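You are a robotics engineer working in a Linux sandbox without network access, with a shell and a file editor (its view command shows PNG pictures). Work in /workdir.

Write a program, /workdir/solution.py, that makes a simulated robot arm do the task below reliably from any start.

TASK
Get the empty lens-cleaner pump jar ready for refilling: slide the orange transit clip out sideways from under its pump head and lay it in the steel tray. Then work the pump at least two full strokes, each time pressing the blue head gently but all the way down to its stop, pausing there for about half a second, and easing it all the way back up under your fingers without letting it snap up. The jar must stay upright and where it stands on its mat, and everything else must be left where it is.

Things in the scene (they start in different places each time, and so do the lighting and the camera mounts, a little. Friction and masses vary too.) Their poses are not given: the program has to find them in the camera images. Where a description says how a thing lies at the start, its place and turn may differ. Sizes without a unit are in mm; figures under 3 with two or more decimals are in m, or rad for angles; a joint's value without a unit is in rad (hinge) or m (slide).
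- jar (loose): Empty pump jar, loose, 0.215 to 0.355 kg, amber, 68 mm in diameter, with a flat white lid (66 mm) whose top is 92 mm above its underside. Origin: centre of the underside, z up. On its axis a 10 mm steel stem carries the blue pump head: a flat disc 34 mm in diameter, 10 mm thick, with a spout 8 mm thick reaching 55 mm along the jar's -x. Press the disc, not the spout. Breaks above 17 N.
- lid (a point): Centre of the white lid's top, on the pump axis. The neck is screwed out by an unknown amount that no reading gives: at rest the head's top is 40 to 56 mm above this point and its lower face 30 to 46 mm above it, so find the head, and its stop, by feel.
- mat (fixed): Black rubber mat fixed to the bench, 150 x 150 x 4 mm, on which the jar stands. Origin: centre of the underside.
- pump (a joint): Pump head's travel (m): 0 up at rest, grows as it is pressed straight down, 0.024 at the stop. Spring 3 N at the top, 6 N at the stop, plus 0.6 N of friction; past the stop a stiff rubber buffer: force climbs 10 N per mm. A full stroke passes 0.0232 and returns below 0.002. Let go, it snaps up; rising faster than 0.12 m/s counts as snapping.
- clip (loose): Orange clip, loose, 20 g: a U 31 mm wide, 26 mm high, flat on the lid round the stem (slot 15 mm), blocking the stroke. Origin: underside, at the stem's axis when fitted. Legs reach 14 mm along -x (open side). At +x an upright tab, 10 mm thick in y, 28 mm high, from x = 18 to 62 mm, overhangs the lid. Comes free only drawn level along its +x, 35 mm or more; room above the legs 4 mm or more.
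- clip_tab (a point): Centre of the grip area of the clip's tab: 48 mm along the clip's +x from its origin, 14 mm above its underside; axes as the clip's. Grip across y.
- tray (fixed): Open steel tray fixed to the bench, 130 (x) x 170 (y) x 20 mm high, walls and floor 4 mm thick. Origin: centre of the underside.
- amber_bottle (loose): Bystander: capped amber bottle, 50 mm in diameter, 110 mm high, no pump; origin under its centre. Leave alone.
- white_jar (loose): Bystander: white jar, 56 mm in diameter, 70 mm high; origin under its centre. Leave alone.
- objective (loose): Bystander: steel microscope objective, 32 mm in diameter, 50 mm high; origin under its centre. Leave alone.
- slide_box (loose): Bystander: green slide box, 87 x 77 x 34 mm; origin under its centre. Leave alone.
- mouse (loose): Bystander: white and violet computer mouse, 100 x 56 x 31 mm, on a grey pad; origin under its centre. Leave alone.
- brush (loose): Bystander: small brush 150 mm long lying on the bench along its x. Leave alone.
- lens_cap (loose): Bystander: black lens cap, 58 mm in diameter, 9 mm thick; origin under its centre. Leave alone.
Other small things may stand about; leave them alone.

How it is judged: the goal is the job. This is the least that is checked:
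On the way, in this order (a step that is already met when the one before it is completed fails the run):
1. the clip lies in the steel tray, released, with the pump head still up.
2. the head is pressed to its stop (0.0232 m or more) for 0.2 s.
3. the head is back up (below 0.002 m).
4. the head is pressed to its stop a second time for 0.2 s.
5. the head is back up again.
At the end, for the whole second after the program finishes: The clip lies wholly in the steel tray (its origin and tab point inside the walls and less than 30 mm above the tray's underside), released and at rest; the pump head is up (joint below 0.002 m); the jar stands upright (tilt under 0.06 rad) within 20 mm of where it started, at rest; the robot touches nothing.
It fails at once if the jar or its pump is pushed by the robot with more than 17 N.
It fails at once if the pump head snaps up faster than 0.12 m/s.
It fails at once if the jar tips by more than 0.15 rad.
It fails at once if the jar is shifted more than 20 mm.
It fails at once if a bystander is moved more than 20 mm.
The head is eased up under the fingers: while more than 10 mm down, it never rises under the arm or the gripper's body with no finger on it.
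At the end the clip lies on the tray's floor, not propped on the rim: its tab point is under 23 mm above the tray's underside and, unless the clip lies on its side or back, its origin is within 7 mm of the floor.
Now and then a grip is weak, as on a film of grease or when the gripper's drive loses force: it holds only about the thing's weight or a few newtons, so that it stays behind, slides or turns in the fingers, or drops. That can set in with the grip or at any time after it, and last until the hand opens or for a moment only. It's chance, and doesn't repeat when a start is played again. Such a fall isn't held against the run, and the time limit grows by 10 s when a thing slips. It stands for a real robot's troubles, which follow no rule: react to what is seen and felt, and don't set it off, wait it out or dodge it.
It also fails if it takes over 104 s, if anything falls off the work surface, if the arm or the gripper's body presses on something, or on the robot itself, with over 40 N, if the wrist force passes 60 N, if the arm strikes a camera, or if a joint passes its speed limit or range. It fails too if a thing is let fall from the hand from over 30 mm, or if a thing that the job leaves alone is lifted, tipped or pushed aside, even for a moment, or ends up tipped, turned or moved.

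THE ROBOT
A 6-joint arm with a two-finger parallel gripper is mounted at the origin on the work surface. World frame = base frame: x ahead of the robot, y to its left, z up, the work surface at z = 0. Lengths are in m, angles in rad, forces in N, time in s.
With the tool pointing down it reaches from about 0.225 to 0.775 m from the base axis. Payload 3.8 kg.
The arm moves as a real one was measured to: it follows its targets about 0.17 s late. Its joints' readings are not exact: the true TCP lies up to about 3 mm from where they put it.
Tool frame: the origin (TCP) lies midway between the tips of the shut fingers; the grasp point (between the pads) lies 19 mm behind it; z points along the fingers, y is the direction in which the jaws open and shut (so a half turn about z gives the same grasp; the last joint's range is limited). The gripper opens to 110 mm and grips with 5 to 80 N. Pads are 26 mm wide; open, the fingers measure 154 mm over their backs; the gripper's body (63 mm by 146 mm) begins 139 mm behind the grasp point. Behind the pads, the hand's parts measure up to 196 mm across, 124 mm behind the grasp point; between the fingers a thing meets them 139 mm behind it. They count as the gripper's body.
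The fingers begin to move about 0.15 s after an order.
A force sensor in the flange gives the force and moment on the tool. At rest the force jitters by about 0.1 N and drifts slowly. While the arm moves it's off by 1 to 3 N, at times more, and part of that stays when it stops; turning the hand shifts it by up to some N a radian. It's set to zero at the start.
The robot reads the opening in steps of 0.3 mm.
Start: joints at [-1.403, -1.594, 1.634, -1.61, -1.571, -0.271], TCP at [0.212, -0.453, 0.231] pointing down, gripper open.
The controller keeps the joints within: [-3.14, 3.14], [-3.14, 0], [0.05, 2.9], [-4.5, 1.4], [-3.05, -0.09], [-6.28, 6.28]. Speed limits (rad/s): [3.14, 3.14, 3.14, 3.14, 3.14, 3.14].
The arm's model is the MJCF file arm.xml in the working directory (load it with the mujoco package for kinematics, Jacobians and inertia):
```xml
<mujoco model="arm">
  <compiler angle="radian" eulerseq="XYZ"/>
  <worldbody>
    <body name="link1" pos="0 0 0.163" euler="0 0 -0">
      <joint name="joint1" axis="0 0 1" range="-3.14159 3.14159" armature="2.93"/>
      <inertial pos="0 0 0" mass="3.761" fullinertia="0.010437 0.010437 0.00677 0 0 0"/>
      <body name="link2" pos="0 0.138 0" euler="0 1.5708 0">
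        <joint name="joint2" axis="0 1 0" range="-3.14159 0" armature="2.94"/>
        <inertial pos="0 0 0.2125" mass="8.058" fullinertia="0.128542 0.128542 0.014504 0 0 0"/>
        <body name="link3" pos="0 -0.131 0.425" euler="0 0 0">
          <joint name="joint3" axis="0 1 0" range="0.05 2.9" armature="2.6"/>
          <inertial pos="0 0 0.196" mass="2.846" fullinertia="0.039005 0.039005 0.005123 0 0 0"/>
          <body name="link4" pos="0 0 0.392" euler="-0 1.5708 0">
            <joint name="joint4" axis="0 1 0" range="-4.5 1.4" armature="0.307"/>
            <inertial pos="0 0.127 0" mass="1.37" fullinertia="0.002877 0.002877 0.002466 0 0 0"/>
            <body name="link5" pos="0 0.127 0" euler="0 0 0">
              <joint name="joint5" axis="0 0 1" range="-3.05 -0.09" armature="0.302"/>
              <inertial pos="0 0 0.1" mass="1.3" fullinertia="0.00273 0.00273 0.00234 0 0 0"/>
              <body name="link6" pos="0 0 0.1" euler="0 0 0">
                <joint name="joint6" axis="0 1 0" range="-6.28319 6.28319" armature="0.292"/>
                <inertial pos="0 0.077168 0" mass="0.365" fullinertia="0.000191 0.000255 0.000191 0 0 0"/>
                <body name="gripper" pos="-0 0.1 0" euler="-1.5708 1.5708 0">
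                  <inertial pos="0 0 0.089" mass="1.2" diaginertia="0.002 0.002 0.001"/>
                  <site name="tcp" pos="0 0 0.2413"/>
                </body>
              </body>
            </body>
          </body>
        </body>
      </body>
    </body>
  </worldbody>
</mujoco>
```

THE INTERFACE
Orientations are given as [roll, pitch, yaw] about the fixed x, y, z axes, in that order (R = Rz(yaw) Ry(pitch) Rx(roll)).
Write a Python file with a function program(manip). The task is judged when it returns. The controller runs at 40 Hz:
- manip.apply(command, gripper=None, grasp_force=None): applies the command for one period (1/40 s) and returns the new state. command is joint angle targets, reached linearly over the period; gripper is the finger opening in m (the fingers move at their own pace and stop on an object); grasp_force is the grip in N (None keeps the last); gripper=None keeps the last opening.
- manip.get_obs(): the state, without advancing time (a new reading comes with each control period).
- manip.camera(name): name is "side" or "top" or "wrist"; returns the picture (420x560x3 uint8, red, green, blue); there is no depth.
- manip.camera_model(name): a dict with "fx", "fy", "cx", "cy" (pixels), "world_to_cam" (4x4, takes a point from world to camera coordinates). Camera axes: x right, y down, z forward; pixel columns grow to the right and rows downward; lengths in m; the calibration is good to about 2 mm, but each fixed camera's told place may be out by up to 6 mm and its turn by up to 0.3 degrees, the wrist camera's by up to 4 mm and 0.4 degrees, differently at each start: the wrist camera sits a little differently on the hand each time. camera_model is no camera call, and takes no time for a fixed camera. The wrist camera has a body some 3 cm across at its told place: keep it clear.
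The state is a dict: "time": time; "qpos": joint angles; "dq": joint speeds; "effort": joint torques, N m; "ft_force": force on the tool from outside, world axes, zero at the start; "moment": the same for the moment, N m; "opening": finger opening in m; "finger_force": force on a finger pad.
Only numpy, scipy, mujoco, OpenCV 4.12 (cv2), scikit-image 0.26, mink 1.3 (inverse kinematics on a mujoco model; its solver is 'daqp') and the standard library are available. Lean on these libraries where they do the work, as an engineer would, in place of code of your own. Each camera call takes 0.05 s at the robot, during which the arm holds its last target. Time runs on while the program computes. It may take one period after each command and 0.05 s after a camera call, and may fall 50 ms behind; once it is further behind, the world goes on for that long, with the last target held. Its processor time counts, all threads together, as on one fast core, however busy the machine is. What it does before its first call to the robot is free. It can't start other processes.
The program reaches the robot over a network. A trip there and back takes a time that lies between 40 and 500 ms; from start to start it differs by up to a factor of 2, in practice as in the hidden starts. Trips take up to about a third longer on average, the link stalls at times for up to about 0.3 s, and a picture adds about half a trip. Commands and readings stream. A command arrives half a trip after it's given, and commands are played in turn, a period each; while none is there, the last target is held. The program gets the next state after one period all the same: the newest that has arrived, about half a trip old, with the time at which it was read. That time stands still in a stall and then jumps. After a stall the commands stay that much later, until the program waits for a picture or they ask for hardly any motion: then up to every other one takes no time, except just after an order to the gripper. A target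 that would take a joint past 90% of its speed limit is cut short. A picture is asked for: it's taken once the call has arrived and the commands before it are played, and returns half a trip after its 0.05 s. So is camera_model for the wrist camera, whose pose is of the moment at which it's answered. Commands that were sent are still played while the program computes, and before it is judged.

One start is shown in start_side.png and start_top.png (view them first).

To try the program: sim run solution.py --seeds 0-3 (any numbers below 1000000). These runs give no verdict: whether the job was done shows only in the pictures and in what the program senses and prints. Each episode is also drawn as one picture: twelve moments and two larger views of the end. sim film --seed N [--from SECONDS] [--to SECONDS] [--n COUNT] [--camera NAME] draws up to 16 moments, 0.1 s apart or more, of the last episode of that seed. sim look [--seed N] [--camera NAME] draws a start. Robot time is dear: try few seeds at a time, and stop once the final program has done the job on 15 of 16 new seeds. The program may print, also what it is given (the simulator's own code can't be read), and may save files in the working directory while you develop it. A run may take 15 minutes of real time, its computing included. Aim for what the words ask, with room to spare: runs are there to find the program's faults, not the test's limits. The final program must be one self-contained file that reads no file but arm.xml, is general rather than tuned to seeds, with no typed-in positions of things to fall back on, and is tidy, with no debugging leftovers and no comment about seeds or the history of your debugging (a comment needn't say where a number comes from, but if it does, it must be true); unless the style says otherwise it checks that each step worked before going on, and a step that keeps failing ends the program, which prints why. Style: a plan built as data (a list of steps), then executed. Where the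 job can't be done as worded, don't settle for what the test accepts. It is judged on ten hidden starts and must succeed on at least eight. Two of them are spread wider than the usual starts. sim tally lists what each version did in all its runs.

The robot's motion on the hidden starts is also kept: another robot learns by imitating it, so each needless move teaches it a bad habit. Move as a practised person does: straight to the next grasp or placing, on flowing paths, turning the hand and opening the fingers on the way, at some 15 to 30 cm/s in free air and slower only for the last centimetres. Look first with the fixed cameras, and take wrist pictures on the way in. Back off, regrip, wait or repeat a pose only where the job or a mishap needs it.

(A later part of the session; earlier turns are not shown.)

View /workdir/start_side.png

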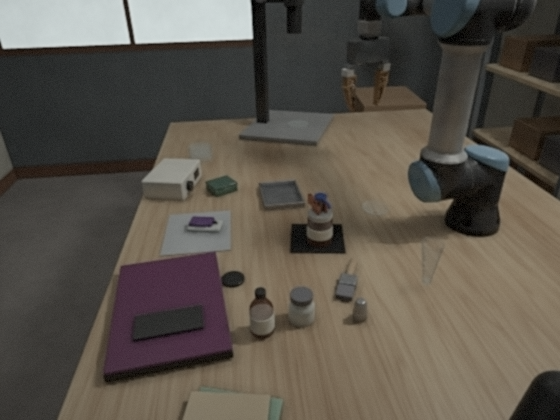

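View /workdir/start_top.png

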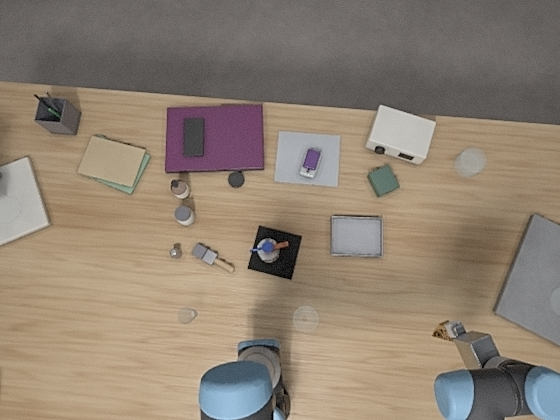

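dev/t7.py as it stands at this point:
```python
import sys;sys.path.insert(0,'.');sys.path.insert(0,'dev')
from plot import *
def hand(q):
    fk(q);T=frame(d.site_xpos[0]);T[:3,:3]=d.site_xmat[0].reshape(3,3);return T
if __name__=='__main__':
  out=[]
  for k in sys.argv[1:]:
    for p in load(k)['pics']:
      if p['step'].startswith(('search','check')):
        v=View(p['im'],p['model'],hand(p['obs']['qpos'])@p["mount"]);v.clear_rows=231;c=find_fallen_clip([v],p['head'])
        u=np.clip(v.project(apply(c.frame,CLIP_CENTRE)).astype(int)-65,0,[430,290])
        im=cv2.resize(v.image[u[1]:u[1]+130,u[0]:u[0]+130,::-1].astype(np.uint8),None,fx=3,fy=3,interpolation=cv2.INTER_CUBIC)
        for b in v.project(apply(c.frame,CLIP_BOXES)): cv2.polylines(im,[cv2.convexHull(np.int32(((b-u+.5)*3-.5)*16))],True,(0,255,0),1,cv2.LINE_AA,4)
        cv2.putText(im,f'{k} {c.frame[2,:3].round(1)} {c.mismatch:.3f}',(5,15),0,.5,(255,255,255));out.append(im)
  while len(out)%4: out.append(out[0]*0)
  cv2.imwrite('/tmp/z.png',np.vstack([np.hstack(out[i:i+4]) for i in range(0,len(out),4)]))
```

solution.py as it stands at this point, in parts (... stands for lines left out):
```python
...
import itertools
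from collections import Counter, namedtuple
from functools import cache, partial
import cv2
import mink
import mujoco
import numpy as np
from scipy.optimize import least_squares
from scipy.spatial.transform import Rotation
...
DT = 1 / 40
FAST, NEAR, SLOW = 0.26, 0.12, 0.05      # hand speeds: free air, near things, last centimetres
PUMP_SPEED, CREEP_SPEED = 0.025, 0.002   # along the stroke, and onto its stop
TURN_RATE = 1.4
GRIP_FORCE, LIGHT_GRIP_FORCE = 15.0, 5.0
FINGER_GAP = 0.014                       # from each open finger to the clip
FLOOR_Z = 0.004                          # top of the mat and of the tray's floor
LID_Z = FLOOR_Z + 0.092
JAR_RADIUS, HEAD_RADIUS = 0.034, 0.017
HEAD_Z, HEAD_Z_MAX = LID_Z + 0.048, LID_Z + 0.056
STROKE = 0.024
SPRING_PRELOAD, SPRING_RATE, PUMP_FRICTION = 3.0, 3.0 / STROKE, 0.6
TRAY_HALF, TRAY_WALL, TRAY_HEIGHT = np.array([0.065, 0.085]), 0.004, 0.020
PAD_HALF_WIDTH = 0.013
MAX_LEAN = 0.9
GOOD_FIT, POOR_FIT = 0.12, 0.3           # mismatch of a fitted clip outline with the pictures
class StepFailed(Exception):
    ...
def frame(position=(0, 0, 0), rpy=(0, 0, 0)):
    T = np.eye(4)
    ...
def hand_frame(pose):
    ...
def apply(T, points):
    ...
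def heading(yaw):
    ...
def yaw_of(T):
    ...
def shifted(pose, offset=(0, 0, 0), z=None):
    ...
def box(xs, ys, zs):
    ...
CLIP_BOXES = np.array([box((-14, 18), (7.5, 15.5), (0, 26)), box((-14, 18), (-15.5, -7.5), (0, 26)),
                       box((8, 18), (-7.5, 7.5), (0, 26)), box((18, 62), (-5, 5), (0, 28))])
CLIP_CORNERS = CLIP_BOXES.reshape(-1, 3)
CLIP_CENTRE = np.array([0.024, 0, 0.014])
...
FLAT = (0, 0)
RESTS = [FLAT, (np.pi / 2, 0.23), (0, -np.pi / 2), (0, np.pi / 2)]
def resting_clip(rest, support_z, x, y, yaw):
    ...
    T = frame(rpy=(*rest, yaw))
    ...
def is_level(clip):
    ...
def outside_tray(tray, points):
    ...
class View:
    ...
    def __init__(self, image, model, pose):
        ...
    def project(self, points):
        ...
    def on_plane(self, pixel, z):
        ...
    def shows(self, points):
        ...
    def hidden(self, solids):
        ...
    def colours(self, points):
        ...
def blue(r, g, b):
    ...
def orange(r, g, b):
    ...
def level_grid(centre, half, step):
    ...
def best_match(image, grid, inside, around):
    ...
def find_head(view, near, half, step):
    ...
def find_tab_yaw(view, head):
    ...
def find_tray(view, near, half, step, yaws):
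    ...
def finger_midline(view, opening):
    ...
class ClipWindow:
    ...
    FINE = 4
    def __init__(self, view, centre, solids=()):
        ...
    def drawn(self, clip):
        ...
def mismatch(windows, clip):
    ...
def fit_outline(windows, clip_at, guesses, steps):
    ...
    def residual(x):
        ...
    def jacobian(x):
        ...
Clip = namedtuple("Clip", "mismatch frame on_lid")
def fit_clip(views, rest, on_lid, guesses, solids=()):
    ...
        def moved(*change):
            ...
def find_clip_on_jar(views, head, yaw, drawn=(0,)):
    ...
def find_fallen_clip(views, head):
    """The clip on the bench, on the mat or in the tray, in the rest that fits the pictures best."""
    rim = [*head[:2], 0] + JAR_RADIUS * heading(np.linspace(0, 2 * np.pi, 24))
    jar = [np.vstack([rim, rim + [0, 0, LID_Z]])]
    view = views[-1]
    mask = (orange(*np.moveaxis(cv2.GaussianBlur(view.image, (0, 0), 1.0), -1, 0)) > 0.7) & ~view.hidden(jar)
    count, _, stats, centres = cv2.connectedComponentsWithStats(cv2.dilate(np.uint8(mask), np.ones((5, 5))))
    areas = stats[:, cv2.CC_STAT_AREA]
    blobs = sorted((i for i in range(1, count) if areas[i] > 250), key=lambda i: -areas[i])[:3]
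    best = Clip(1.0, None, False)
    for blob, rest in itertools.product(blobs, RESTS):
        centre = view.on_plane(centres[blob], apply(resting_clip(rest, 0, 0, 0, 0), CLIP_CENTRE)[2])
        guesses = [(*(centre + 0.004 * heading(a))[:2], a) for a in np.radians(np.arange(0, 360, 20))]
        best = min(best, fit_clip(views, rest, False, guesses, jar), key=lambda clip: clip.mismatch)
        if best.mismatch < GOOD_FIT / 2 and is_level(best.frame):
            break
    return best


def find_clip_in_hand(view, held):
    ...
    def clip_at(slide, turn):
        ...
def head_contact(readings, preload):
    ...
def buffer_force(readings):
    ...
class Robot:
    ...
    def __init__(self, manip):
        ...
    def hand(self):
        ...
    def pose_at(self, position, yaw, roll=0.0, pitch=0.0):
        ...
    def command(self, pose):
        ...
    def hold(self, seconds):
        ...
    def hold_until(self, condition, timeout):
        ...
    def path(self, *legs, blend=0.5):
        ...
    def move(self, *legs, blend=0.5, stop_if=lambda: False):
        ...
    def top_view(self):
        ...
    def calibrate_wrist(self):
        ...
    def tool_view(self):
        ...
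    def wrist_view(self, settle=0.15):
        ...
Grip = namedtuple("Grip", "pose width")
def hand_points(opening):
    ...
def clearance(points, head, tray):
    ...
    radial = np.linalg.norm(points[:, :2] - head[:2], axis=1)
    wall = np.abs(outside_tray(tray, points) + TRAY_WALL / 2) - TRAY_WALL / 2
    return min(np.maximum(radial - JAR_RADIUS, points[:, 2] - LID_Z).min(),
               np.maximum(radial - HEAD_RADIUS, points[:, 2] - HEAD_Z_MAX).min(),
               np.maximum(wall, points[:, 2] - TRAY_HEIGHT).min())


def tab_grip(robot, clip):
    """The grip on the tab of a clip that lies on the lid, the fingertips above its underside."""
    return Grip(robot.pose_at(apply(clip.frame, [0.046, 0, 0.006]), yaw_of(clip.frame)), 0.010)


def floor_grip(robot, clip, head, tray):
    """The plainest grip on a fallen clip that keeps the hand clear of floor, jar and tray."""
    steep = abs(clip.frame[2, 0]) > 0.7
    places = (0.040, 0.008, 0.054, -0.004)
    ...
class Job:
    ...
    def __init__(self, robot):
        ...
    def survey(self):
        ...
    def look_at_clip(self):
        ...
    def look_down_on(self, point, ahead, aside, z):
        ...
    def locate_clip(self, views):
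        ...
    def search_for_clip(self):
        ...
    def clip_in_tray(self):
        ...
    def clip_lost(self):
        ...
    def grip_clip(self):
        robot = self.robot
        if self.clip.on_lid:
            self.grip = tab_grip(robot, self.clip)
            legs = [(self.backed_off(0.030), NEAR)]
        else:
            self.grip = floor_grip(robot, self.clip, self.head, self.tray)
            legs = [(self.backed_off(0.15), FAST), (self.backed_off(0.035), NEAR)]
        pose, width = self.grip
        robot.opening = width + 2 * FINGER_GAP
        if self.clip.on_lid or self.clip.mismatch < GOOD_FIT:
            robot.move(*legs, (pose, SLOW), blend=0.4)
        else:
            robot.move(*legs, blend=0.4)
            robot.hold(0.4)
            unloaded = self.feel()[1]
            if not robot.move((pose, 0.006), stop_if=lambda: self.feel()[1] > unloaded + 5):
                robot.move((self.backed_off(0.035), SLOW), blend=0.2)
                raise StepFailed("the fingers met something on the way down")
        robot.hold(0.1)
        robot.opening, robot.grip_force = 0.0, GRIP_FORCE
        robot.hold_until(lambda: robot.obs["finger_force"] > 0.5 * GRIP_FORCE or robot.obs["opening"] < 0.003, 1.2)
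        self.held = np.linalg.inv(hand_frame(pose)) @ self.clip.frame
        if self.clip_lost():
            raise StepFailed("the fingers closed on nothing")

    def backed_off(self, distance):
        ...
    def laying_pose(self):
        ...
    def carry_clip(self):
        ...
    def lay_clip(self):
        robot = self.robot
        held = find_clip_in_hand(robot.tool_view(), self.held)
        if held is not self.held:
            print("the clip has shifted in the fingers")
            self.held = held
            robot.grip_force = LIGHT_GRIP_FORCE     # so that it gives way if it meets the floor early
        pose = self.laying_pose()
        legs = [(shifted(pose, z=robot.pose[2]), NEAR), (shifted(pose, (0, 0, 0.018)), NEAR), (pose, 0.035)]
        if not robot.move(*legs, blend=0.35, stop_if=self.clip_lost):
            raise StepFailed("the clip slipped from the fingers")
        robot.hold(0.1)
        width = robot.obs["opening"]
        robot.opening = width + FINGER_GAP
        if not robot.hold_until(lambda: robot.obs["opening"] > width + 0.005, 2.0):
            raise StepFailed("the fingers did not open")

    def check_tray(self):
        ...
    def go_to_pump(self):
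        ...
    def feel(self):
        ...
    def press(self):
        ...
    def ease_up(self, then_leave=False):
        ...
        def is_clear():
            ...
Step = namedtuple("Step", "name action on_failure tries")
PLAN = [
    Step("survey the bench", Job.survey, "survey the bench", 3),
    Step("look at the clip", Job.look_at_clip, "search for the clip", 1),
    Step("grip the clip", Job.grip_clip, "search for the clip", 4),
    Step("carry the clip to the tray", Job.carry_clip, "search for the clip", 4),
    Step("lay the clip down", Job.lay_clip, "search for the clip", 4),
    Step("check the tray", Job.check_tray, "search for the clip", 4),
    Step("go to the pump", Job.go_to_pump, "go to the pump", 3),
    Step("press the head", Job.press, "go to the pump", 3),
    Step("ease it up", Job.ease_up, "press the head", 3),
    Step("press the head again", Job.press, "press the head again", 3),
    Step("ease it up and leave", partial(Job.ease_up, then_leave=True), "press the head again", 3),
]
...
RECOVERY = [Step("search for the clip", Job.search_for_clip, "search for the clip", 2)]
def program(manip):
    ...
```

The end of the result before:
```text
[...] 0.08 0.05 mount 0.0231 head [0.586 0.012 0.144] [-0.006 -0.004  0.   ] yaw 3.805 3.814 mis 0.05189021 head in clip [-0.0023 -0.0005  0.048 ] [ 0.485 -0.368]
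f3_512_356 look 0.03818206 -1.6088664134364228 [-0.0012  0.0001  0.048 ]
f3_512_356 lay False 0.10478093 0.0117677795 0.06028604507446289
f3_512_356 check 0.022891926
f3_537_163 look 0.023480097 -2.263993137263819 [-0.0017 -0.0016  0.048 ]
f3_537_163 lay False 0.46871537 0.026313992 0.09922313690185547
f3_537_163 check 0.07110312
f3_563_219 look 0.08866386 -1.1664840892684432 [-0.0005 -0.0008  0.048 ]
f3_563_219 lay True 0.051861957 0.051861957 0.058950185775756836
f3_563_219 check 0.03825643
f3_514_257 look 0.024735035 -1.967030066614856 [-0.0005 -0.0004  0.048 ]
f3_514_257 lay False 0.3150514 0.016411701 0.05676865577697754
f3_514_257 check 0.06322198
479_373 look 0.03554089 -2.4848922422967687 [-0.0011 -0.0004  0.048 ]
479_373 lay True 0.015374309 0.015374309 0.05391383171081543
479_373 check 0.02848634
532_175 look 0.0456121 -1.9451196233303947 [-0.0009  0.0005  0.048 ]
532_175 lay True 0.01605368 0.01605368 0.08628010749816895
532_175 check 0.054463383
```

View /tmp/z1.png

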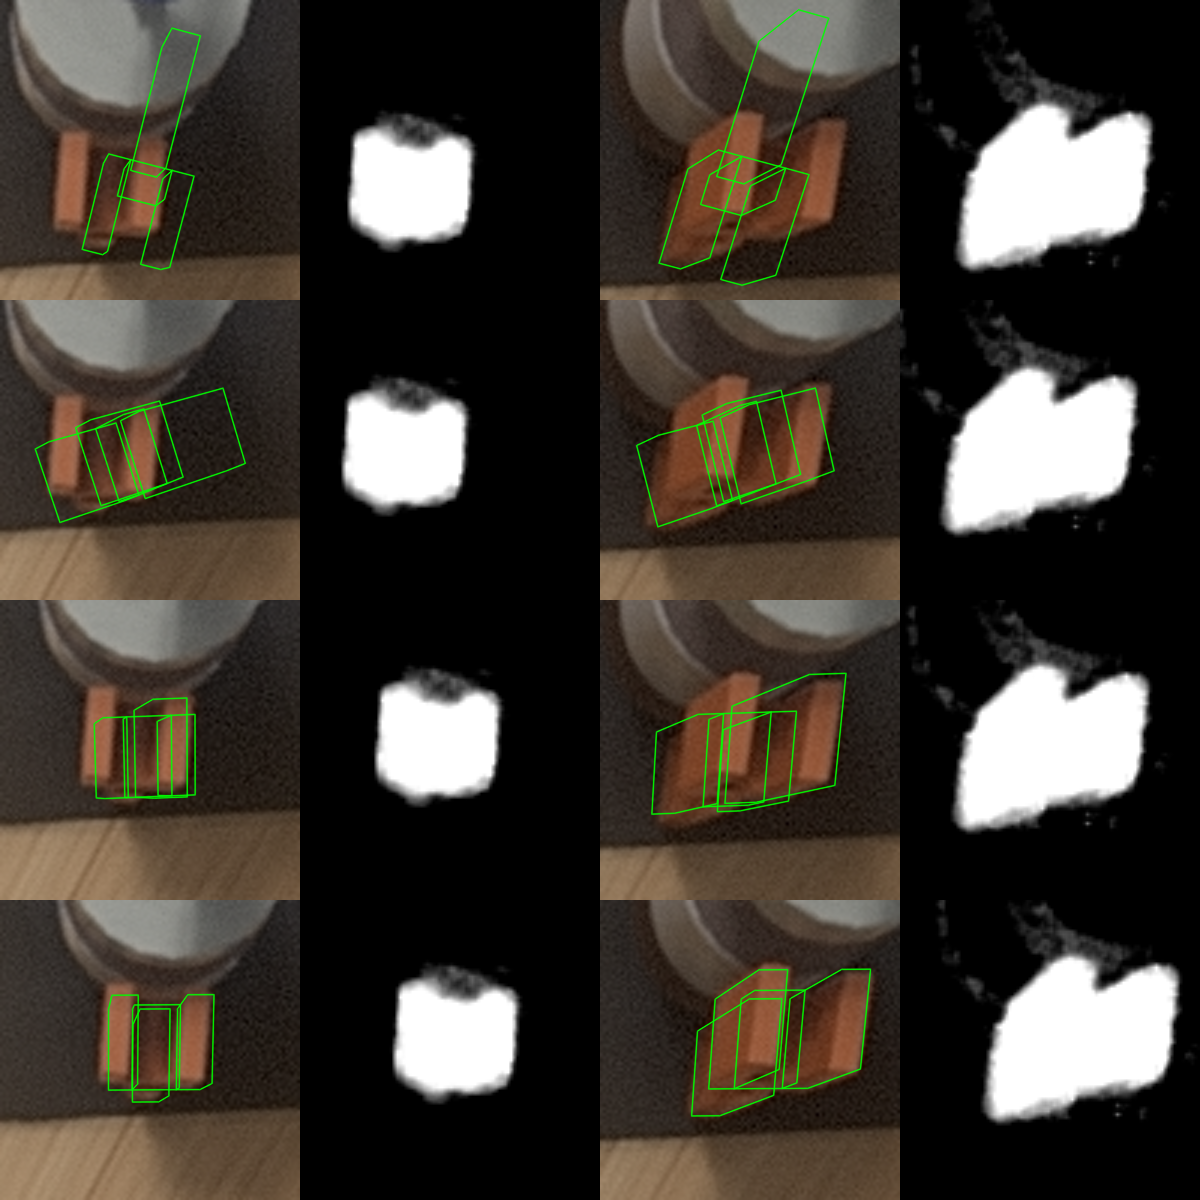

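```bash
cd /workdir; python - <<'E'
s=open('solution.py').read()
def rep(a,b):
    global s
    assert s.count(a)==1,(s.count(a),a)
    s=s.replace(a,b)
rep('''        best = min(best, fit_clip(views, rest, False, guesses, jar), key=lambda clip: clip.mismatch)
''','''        clip = fit_clip(views, rest, False, guesses, jar)
        from_axis = np.linalg.norm((apply(clip.frame, CLIP_CORNERS) - head)[:, :2], axis=1).min()
        if clip.mismatch < best.mismatch and from_axis > 0.7 * JAR_RADIUS:
            best = clip
''')
open('solution.py','w').write(s)
E
(cat solution.py dev/wrap.py dev/fault.py; echo "FAULTS={0.141:(0.017,0.02,20),0.213:(0.017,0.02,20),0.007:(0.016,0.02,20),-0.066:(0.012,0.02,25)}") > dev/runf.py; time sim run dev/runf.py --seeds 0-3 | grep -v "survey\|head \[\|look at"
mkdir -p dev/tops; for s in $(seq 100 147); do f=$(sim look --seed $s --camera top | awk '{print $2}'); mv $f dev/tops/$s.png; done
```

```text
seed 0: ran (27.24 s, 0.68 s of it while the program computed)
  peaks (forces smoothed over 0.04 s; joint_speed as a share of its limit): {'wrist_N': 1.66, 'joint_speed': 0.59}
  printed:
            clip 0.038 True up [0. 0. 1.] [0.5559 0.1159 0.11  ] -1.608 tray [ 0.512 -0.356]
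            grip [0.555 0.094 0.102 0.    0.    4.675] 0.01 0.008694
      6.4 s  grip the clip: done
            FAULT 0.017 0.02 20
      8.3 s  carry the clip to the tray: the clip slipped from the fingers
            clip 0.027 False up [-1.  0.  0.] [0.5595 0.0893 0.038 ] 1.249 tray [ 0.512 -0.356]
     11.9 s  search for the clip: done
            grip [ 0.56   0.09   0.063  0.    -0.7    7.592] 0.031 0.029302
     17.3 s  grip the clip: done
     21.2 s  carry the clip to the tray: done
    the clip has shifted in the fingers
            held x [-0.6 -0.   0.8] [-0.006  0.    -0.008] pose [ 0.5   -0.373  0.025  0.     0.9    4.105]
     23.6 s  lay the clip down: done
            clip 0.019 False up [0. 0. 1.] [ 0.5113 -0.3605  0.014 ] 0.948 tray [ 0.512 -0.356]
     25.6 s  check the tray: done
     25.7 s  go to the pump: done
    rec 512_356
seed 1: ran (26.0 s, 0.67 s of it while the program computed)
  peaks (forces smoothed over 0.04 s; joint_speed as a share of its limit): {'wrist_N': 1.5, 'joint_speed': 0.48}
  printed:
            clip 0.09 True up [0. 0. 1.] [0.5064 0.1907 0.11  ] -1.167 tray [ 0.563 -0.219]
            grip [0.515 0.171 0.102 0.    0.    5.116] 0.01 0.009016
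      6.2 s  grip the clip: done
            FAULT 0.017 0.02 20
      7.9 s  carry the clip to the tray: the clip slipped from the fingers
            clip 0.027 False up [-1.  0.  0.] [0.5203 0.1646 0.038 ] -0.983 tray [ 0.563 -0.219]
     11.3 s  search for the clip: done
            grip [ 0.519  0.168  0.056 -0.    -0.45   8.326] 0.031 0.029624
     16.6 s  grip the clip: done
     20.9 s  carry the clip to the tray: done
    the clip has shifted in the fingers
            held x [-0.38 -0.    0.92] [ 0.019  0.    -0.002] pose [ 0.558 -0.231  0.036  0.     0.9    4.341]
     22.8 s  lay the clip down: done
            clip 0.034 False up [0. 0. 1.] [ 0.5613 -0.2258  0.014 ] 1.172 tray [ 0.563 -0.219]
     24.5 s  check the tray: done
     24.6 s  go to the pump: done
    rec 563_219
seed 2: ran (19.79 s)
  peaks (forces smoothed over 0.04 s; joint_speed as a share of its limit): {'wrist_N': 18.94, 'joint_speed': 0.19}
  printed:
            clip 0.036 True up [0. 0. 1.] [ 0.5602 -0.0088  0.11  ] -2.486 tray [ 0.479 -0.373]
            grip [ 0.543 -0.022  0.102  0.     0.     3.797] 0.01 0.009016
      5.7 s  grip the clip: done
            FAULT 0.016 0.02 20
      7.4 s  carry the clip to the tray: the clip slipped from the fingers
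            clip 0.031 True up [0. 0. 1.] [ 0.5422 -0.0242  0.11  ] -2.543 tray [ 0.479 -0.373]
      9.3 s  search for the clip: done
            grip [ 0.524 -0.037  0.102  0.     0.     3.74 ] 0.01 0.0077280000000000005
     11.6 s  grip the clip: done
     14.6 s  carry the clip to the tray: done
            held x [ 1. -0. -0.] [-0.046  0.     0.006] pose [ 0.461 -0.385  0.012  0.     0.     3.74 ]
     16.6 s  lay the clip down: done
            clip 0.026 False up [0. 0. 1.] [ 0.4826 -0.374   0.014 ] -2.614 tray [ 0.479 -0.373]
     18.2 s  check the tray: done
     18.3 s  go to the pump: done
    rec 479_373
seed 3: ran (18.92 s, 0.05 s of it while the program computed)
  peaks (forces smoothed over 0.04 s; joint_speed as a share of its limit): {'wrist_N': 1.4, 'joint_speed': 0.24}
  printed:
            clip 0.025 True up [0. 0. 1.] [ 0.5769 -0.0887  0.11  ] -1.967 tray [ 0.514 -0.257]
            grip [ 0.568 -0.109  0.102  0.     0.     4.317] 0.01 0.009016
      5.5 s  grip the clip: done
            FAULT 0.012 0.02 25
      7.3 s  carry the clip to the tray: the clip slipped from the fingers
            clip 0.028 True up [0. 0. 1.] [ 0.5737 -0.1008  0.11  ] -1.975 tray [ 0.514 -0.257]
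      9.1 s  search for the clip: done
            grip [ 0.565 -0.121  0.102  0.     0.     4.309] 0.01 0.009016
     11.6 s  grip the clip: done
     13.6 s  carry the clip to the tray: done
            held x [ 1. -0.  0.] [-0.046  0.     0.006] pose [ 0.505 -0.277  0.012  0.    -0.     4.309]
     15.8 s  lay the clip down: done
            clip 0.081 False up [0. 0. 1.] [ 0.5127 -0.2592  0.014 ] -1.981 tray [ 0.514 -0.257]
     17.3 s  check the tray: done
     17.5 s  go to the pump: done
    rec 514_257
seed 0 drawn, picture: /workdir/pics/film_42_0.png
seed 1 drawn, picture: /workdir/pics/film_42_1.png
seed 2 drawn, picture: /workdir/pics/film_42_2.png
seed 3 drawn, picture: /workdir/pics/film_42_3.png
4 run

real	1m48.715s
user	0m0.065s
sys	0m0.018s
```

```bash
cd /workdir; python - <<'E'
s=open('solution.py').read()
def rep(a,b):
    global s
    assert s.count(a)==1,(s.count(a),a)
    s=s.replace(a,b)
rep('''        held = find_clip_in_hand(robot.tool_view(), self.held)
        if held is not self.held:
            print("the clip has shifted in the fingers")
            self.held = held
            robot.grip_force = LIGHT_GRIP_FORCE     # so that it gives way if it meets the floor early
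''','''        self.held = find_clip_in_hand(robot.tool_view(), self.held)
        robot.grip_force = LIGHT_GRIP_FORCE     # so that the clip gives way if it meets the floor early
''')
rep('''def tab_grip(robot, clip):
    """The grip on the tab of a clip that lies on the lid, the fingertips above its underside."""
    return Grip(robot.pose_at(apply(clip.frame, [0.046, 0, 0.006]), yaw_of(clip.frame)), 0.010)
''','''def tab_grip(robot, clip, head):
    """The grip on the tab of a clip on the lid; deeper if it is part drawn, as its tab may then dip."""
    part_drawn = np.linalg.norm((clip.frame[:3, 3] - head)[:2]) > 0.013
    position = apply(clip.frame, [0.046, 0, -0.002 if part_drawn else 0.006])
    return Grip(robot.pose_at(position, yaw_of(clip.frame)), 0.010)
''')
rep("tab_grip(robot, self.clip)","tab_grip(robot, self.clip, self.head)")
open('solution.py','w').write(s)
E
cat > dev/t10.py <<'E'
import sys;sys.path.insert(0,'.')
import solution
from solution import *
import pickle,glob
D=pickle.load(open(sorted(glob.glob('dev/p0_*'))[3],'rb'));m=D['top_m']
sc=[];b0=solution.best_match
def b(*a):
    r=b0(*a);sc.append(r[0]);return r
solution.best_match=b
out=[]
for f in sorted(glob.glob('dev/tops/*')):
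    im=cv2.imread(f);v=View(im[...,::-1],m,np.linalg.inv(m['world_to_cam']));sc.clear()
    h=find_head(v,(.45,0),.5,.004);y=find_tab_yaw(v,h);hs=sc[0];sc.clear()
    t=find_tray(v,(.45,0),.6,.008,np.radians(np.arange(0,180,10)));ts=max(sc);sc.clear()
    t=find_tray(v,t[:3,3],.14,.003,yaw_of(t)+np.radians(np.arange(-6,7,3)))
    print(f[-7:-4],f'{hs:.2f} {ts:.2f} {max(sc):.2f}',h[:2].round(2),round(np.degrees(y)),t[:2,3].round(2))
    cv2.polylines(im,[np.int32(v.project(apply(t,[[.065,.085,.02],[-.065,.085,.02],[-.065,-.085,.02],[.065,-.085,.02]])))],True,(0,255,0))
    cv2.line(im,*np.int32(v.project([h,h+.09*heading(y)])),(0,255,255))
    out.append(im[150:300,170:440])
cv2.imwrite('/tmp/z.png',np.vstack([np.hstack(out[i:i+6]) for i in range(0,48,6)]))
E
python dev/t10.py
```

View /tmp/z.png

```text
100 0.77 0.87 0.92 [0.49 0.18] 286 [ 0.53 -0.33]
101 0.77 0.81 0.86 [ 0.5  -0.03] 250 [ 0.54 -0.32]
102 0.73 0.86 0.93 [0.42 0.18] 284 [ 0.6  -0.21]
103 0.79 0.85 0.93 [0.47 0.17] 318 [ 0.62 -0.29]
104 0.71 0.85 0.89 [0.57 0.14] 250 [ 0.55 -0.3 ]
105 0.79 0.87 0.93 [0.51 0.05] 256 [ 0.54 -0.26]
106 0.77 0.87 0.92 [ 0.57 -0.  ] 260 [ 0.4  -0.17]
107 0.77 0.89 0.94 [0.55 0.05] 306 [ 0.54 -0.22]
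108 0.73 0.85 0.92 [0.55 0.08] 286 [ 0.47 -0.32]
109 0.75 0.91 0.90 [0.43 0.18] 276 [ 0.41 -0.17]
110 0.76 0.82 0.83 [0.56 0.09] 280 [ 0.53 -0.16]
111 0.80 0.84 0.93 [0.52 0.04] 304 [ 0.44 -0.19]
112 0.73 0.86 0.92 [0.57 0.09] 230 [ 0.57 -0.16]
113 0.76 0.90 0.92 [0.5  0.06] 248 [ 0.41 -0.28]
114 0.79 0.85 0.93 [0.58 0.02] 272 [ 0.55 -0.29]
115 0.80 0.82 0.87 [0.54 0.03] 278 [ 0.59 -0.2 ]
116 0.78 0.83 0.86 [0.51 0.22] 262 [ 0.51 -0.23]
117 0.78 0.88 0.85 [0.52 0.06] 252 [ 0.53 -0.22]
118 0.75 0.90 0.93 [0.59 0.11] 268 [ 0.58 -0.18]
119 0.71 0.74 0.75 [0.56 0.06] 242 [ 0.54 -0.26]
120 0.76 0.88 0.92 [ 0.55 -0.  ] 264 [ 0.56 -0.32]
121 0.75 0.87 0.88 [0.42 0.19] 284 [ 0.46 -0.29]
122 0.71 0.84 0.90 [0.51 0.11] 236 [ 0.58 -0.28]
123 0.79 0.85 0.93 [0.47 0.  ] 228 [ 0.38 -0.23]
124 0.76 0.83 0.85 [0.5  0.06] 280 [ 0.42 -0.19]
125 0.77 0.85 0.92 [0.47 0.13] 280 [ 0.45 -0.16]
126 0.74 0.93 0.92 [0.53 0.11] 278 [ 0.63 -0.29]
127 0.75 0.86 0.92 [0.44 0.08] 306 [ 0.55 -0.2 ]
128 0.77 0.90 0.93 [0.47 0.18] 310 [ 0.63 -0.22]
129 0.78 0.80 0.86 [ 0.54 -0.02] 272 [ 0.64 -0.32]
130 0.73 0.92 0.93 [ 0.55 -0.04] 254 [ 0.45 -0.27]
131 0.80 0.88 0.94 [0.51 0.05] 248 [ 0.51 -0.37]
132 0.74 0.92 0.92 [0.55 0.01] 226 [ 0.59 -0.29]
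133 0.76 0.84 0.93 [0.57 0.06] 288 [ 0.51 -0.32]
134 0.80 0.85 0.91 [0.46 0.02] 286 [ 0.5  -0.24]
135 0.80 0.90 0.92 [ 0.45 -0.05] 288 [ 0.54 -0.28]
136 0.79 0.93 0.92 [0.6  0.08] 246 [ 0.55 -0.32]
137 0.78 0.94 0.92 [0.48 0.01] 272 [ 0.57 -0.39]
138 0.77 0.88 0.92 [0.57 0.07] 270 [ 0.51 -0.18]
139 0.76 0.86 0.90 [0.55 0.04] 238 [ 0.47 -0.29]
140 0.72 0.81 0.86 [0.58 0.08] 234 [ 0.57 -0.16]
141 0.71 0.83 0.90 [0.55 0.14] 242 [ 0.51 -0.24]
142 0.79 0.80 0.85 [0.5  0.11] 280 [ 0.47 -0.24]
143 0.77 0.82 0.81 [0.41 0.19] 268 [ 0.62 -0.3 ]
144 0.80 0.87 0.93 [0.53 0.02] 270 [ 0.45 -0.22]
145 0.79 0.78 0.86 [ 0.43 -0.03] 270 [ 0.46 -0.32]
146 0.77 0.83 0.92 [0.48 0.03] 286 [ 0.55 -0.26]
147 0.75 0.83 0.90 [0.58 0.11] 278 [ 0.43 -0.24]
```

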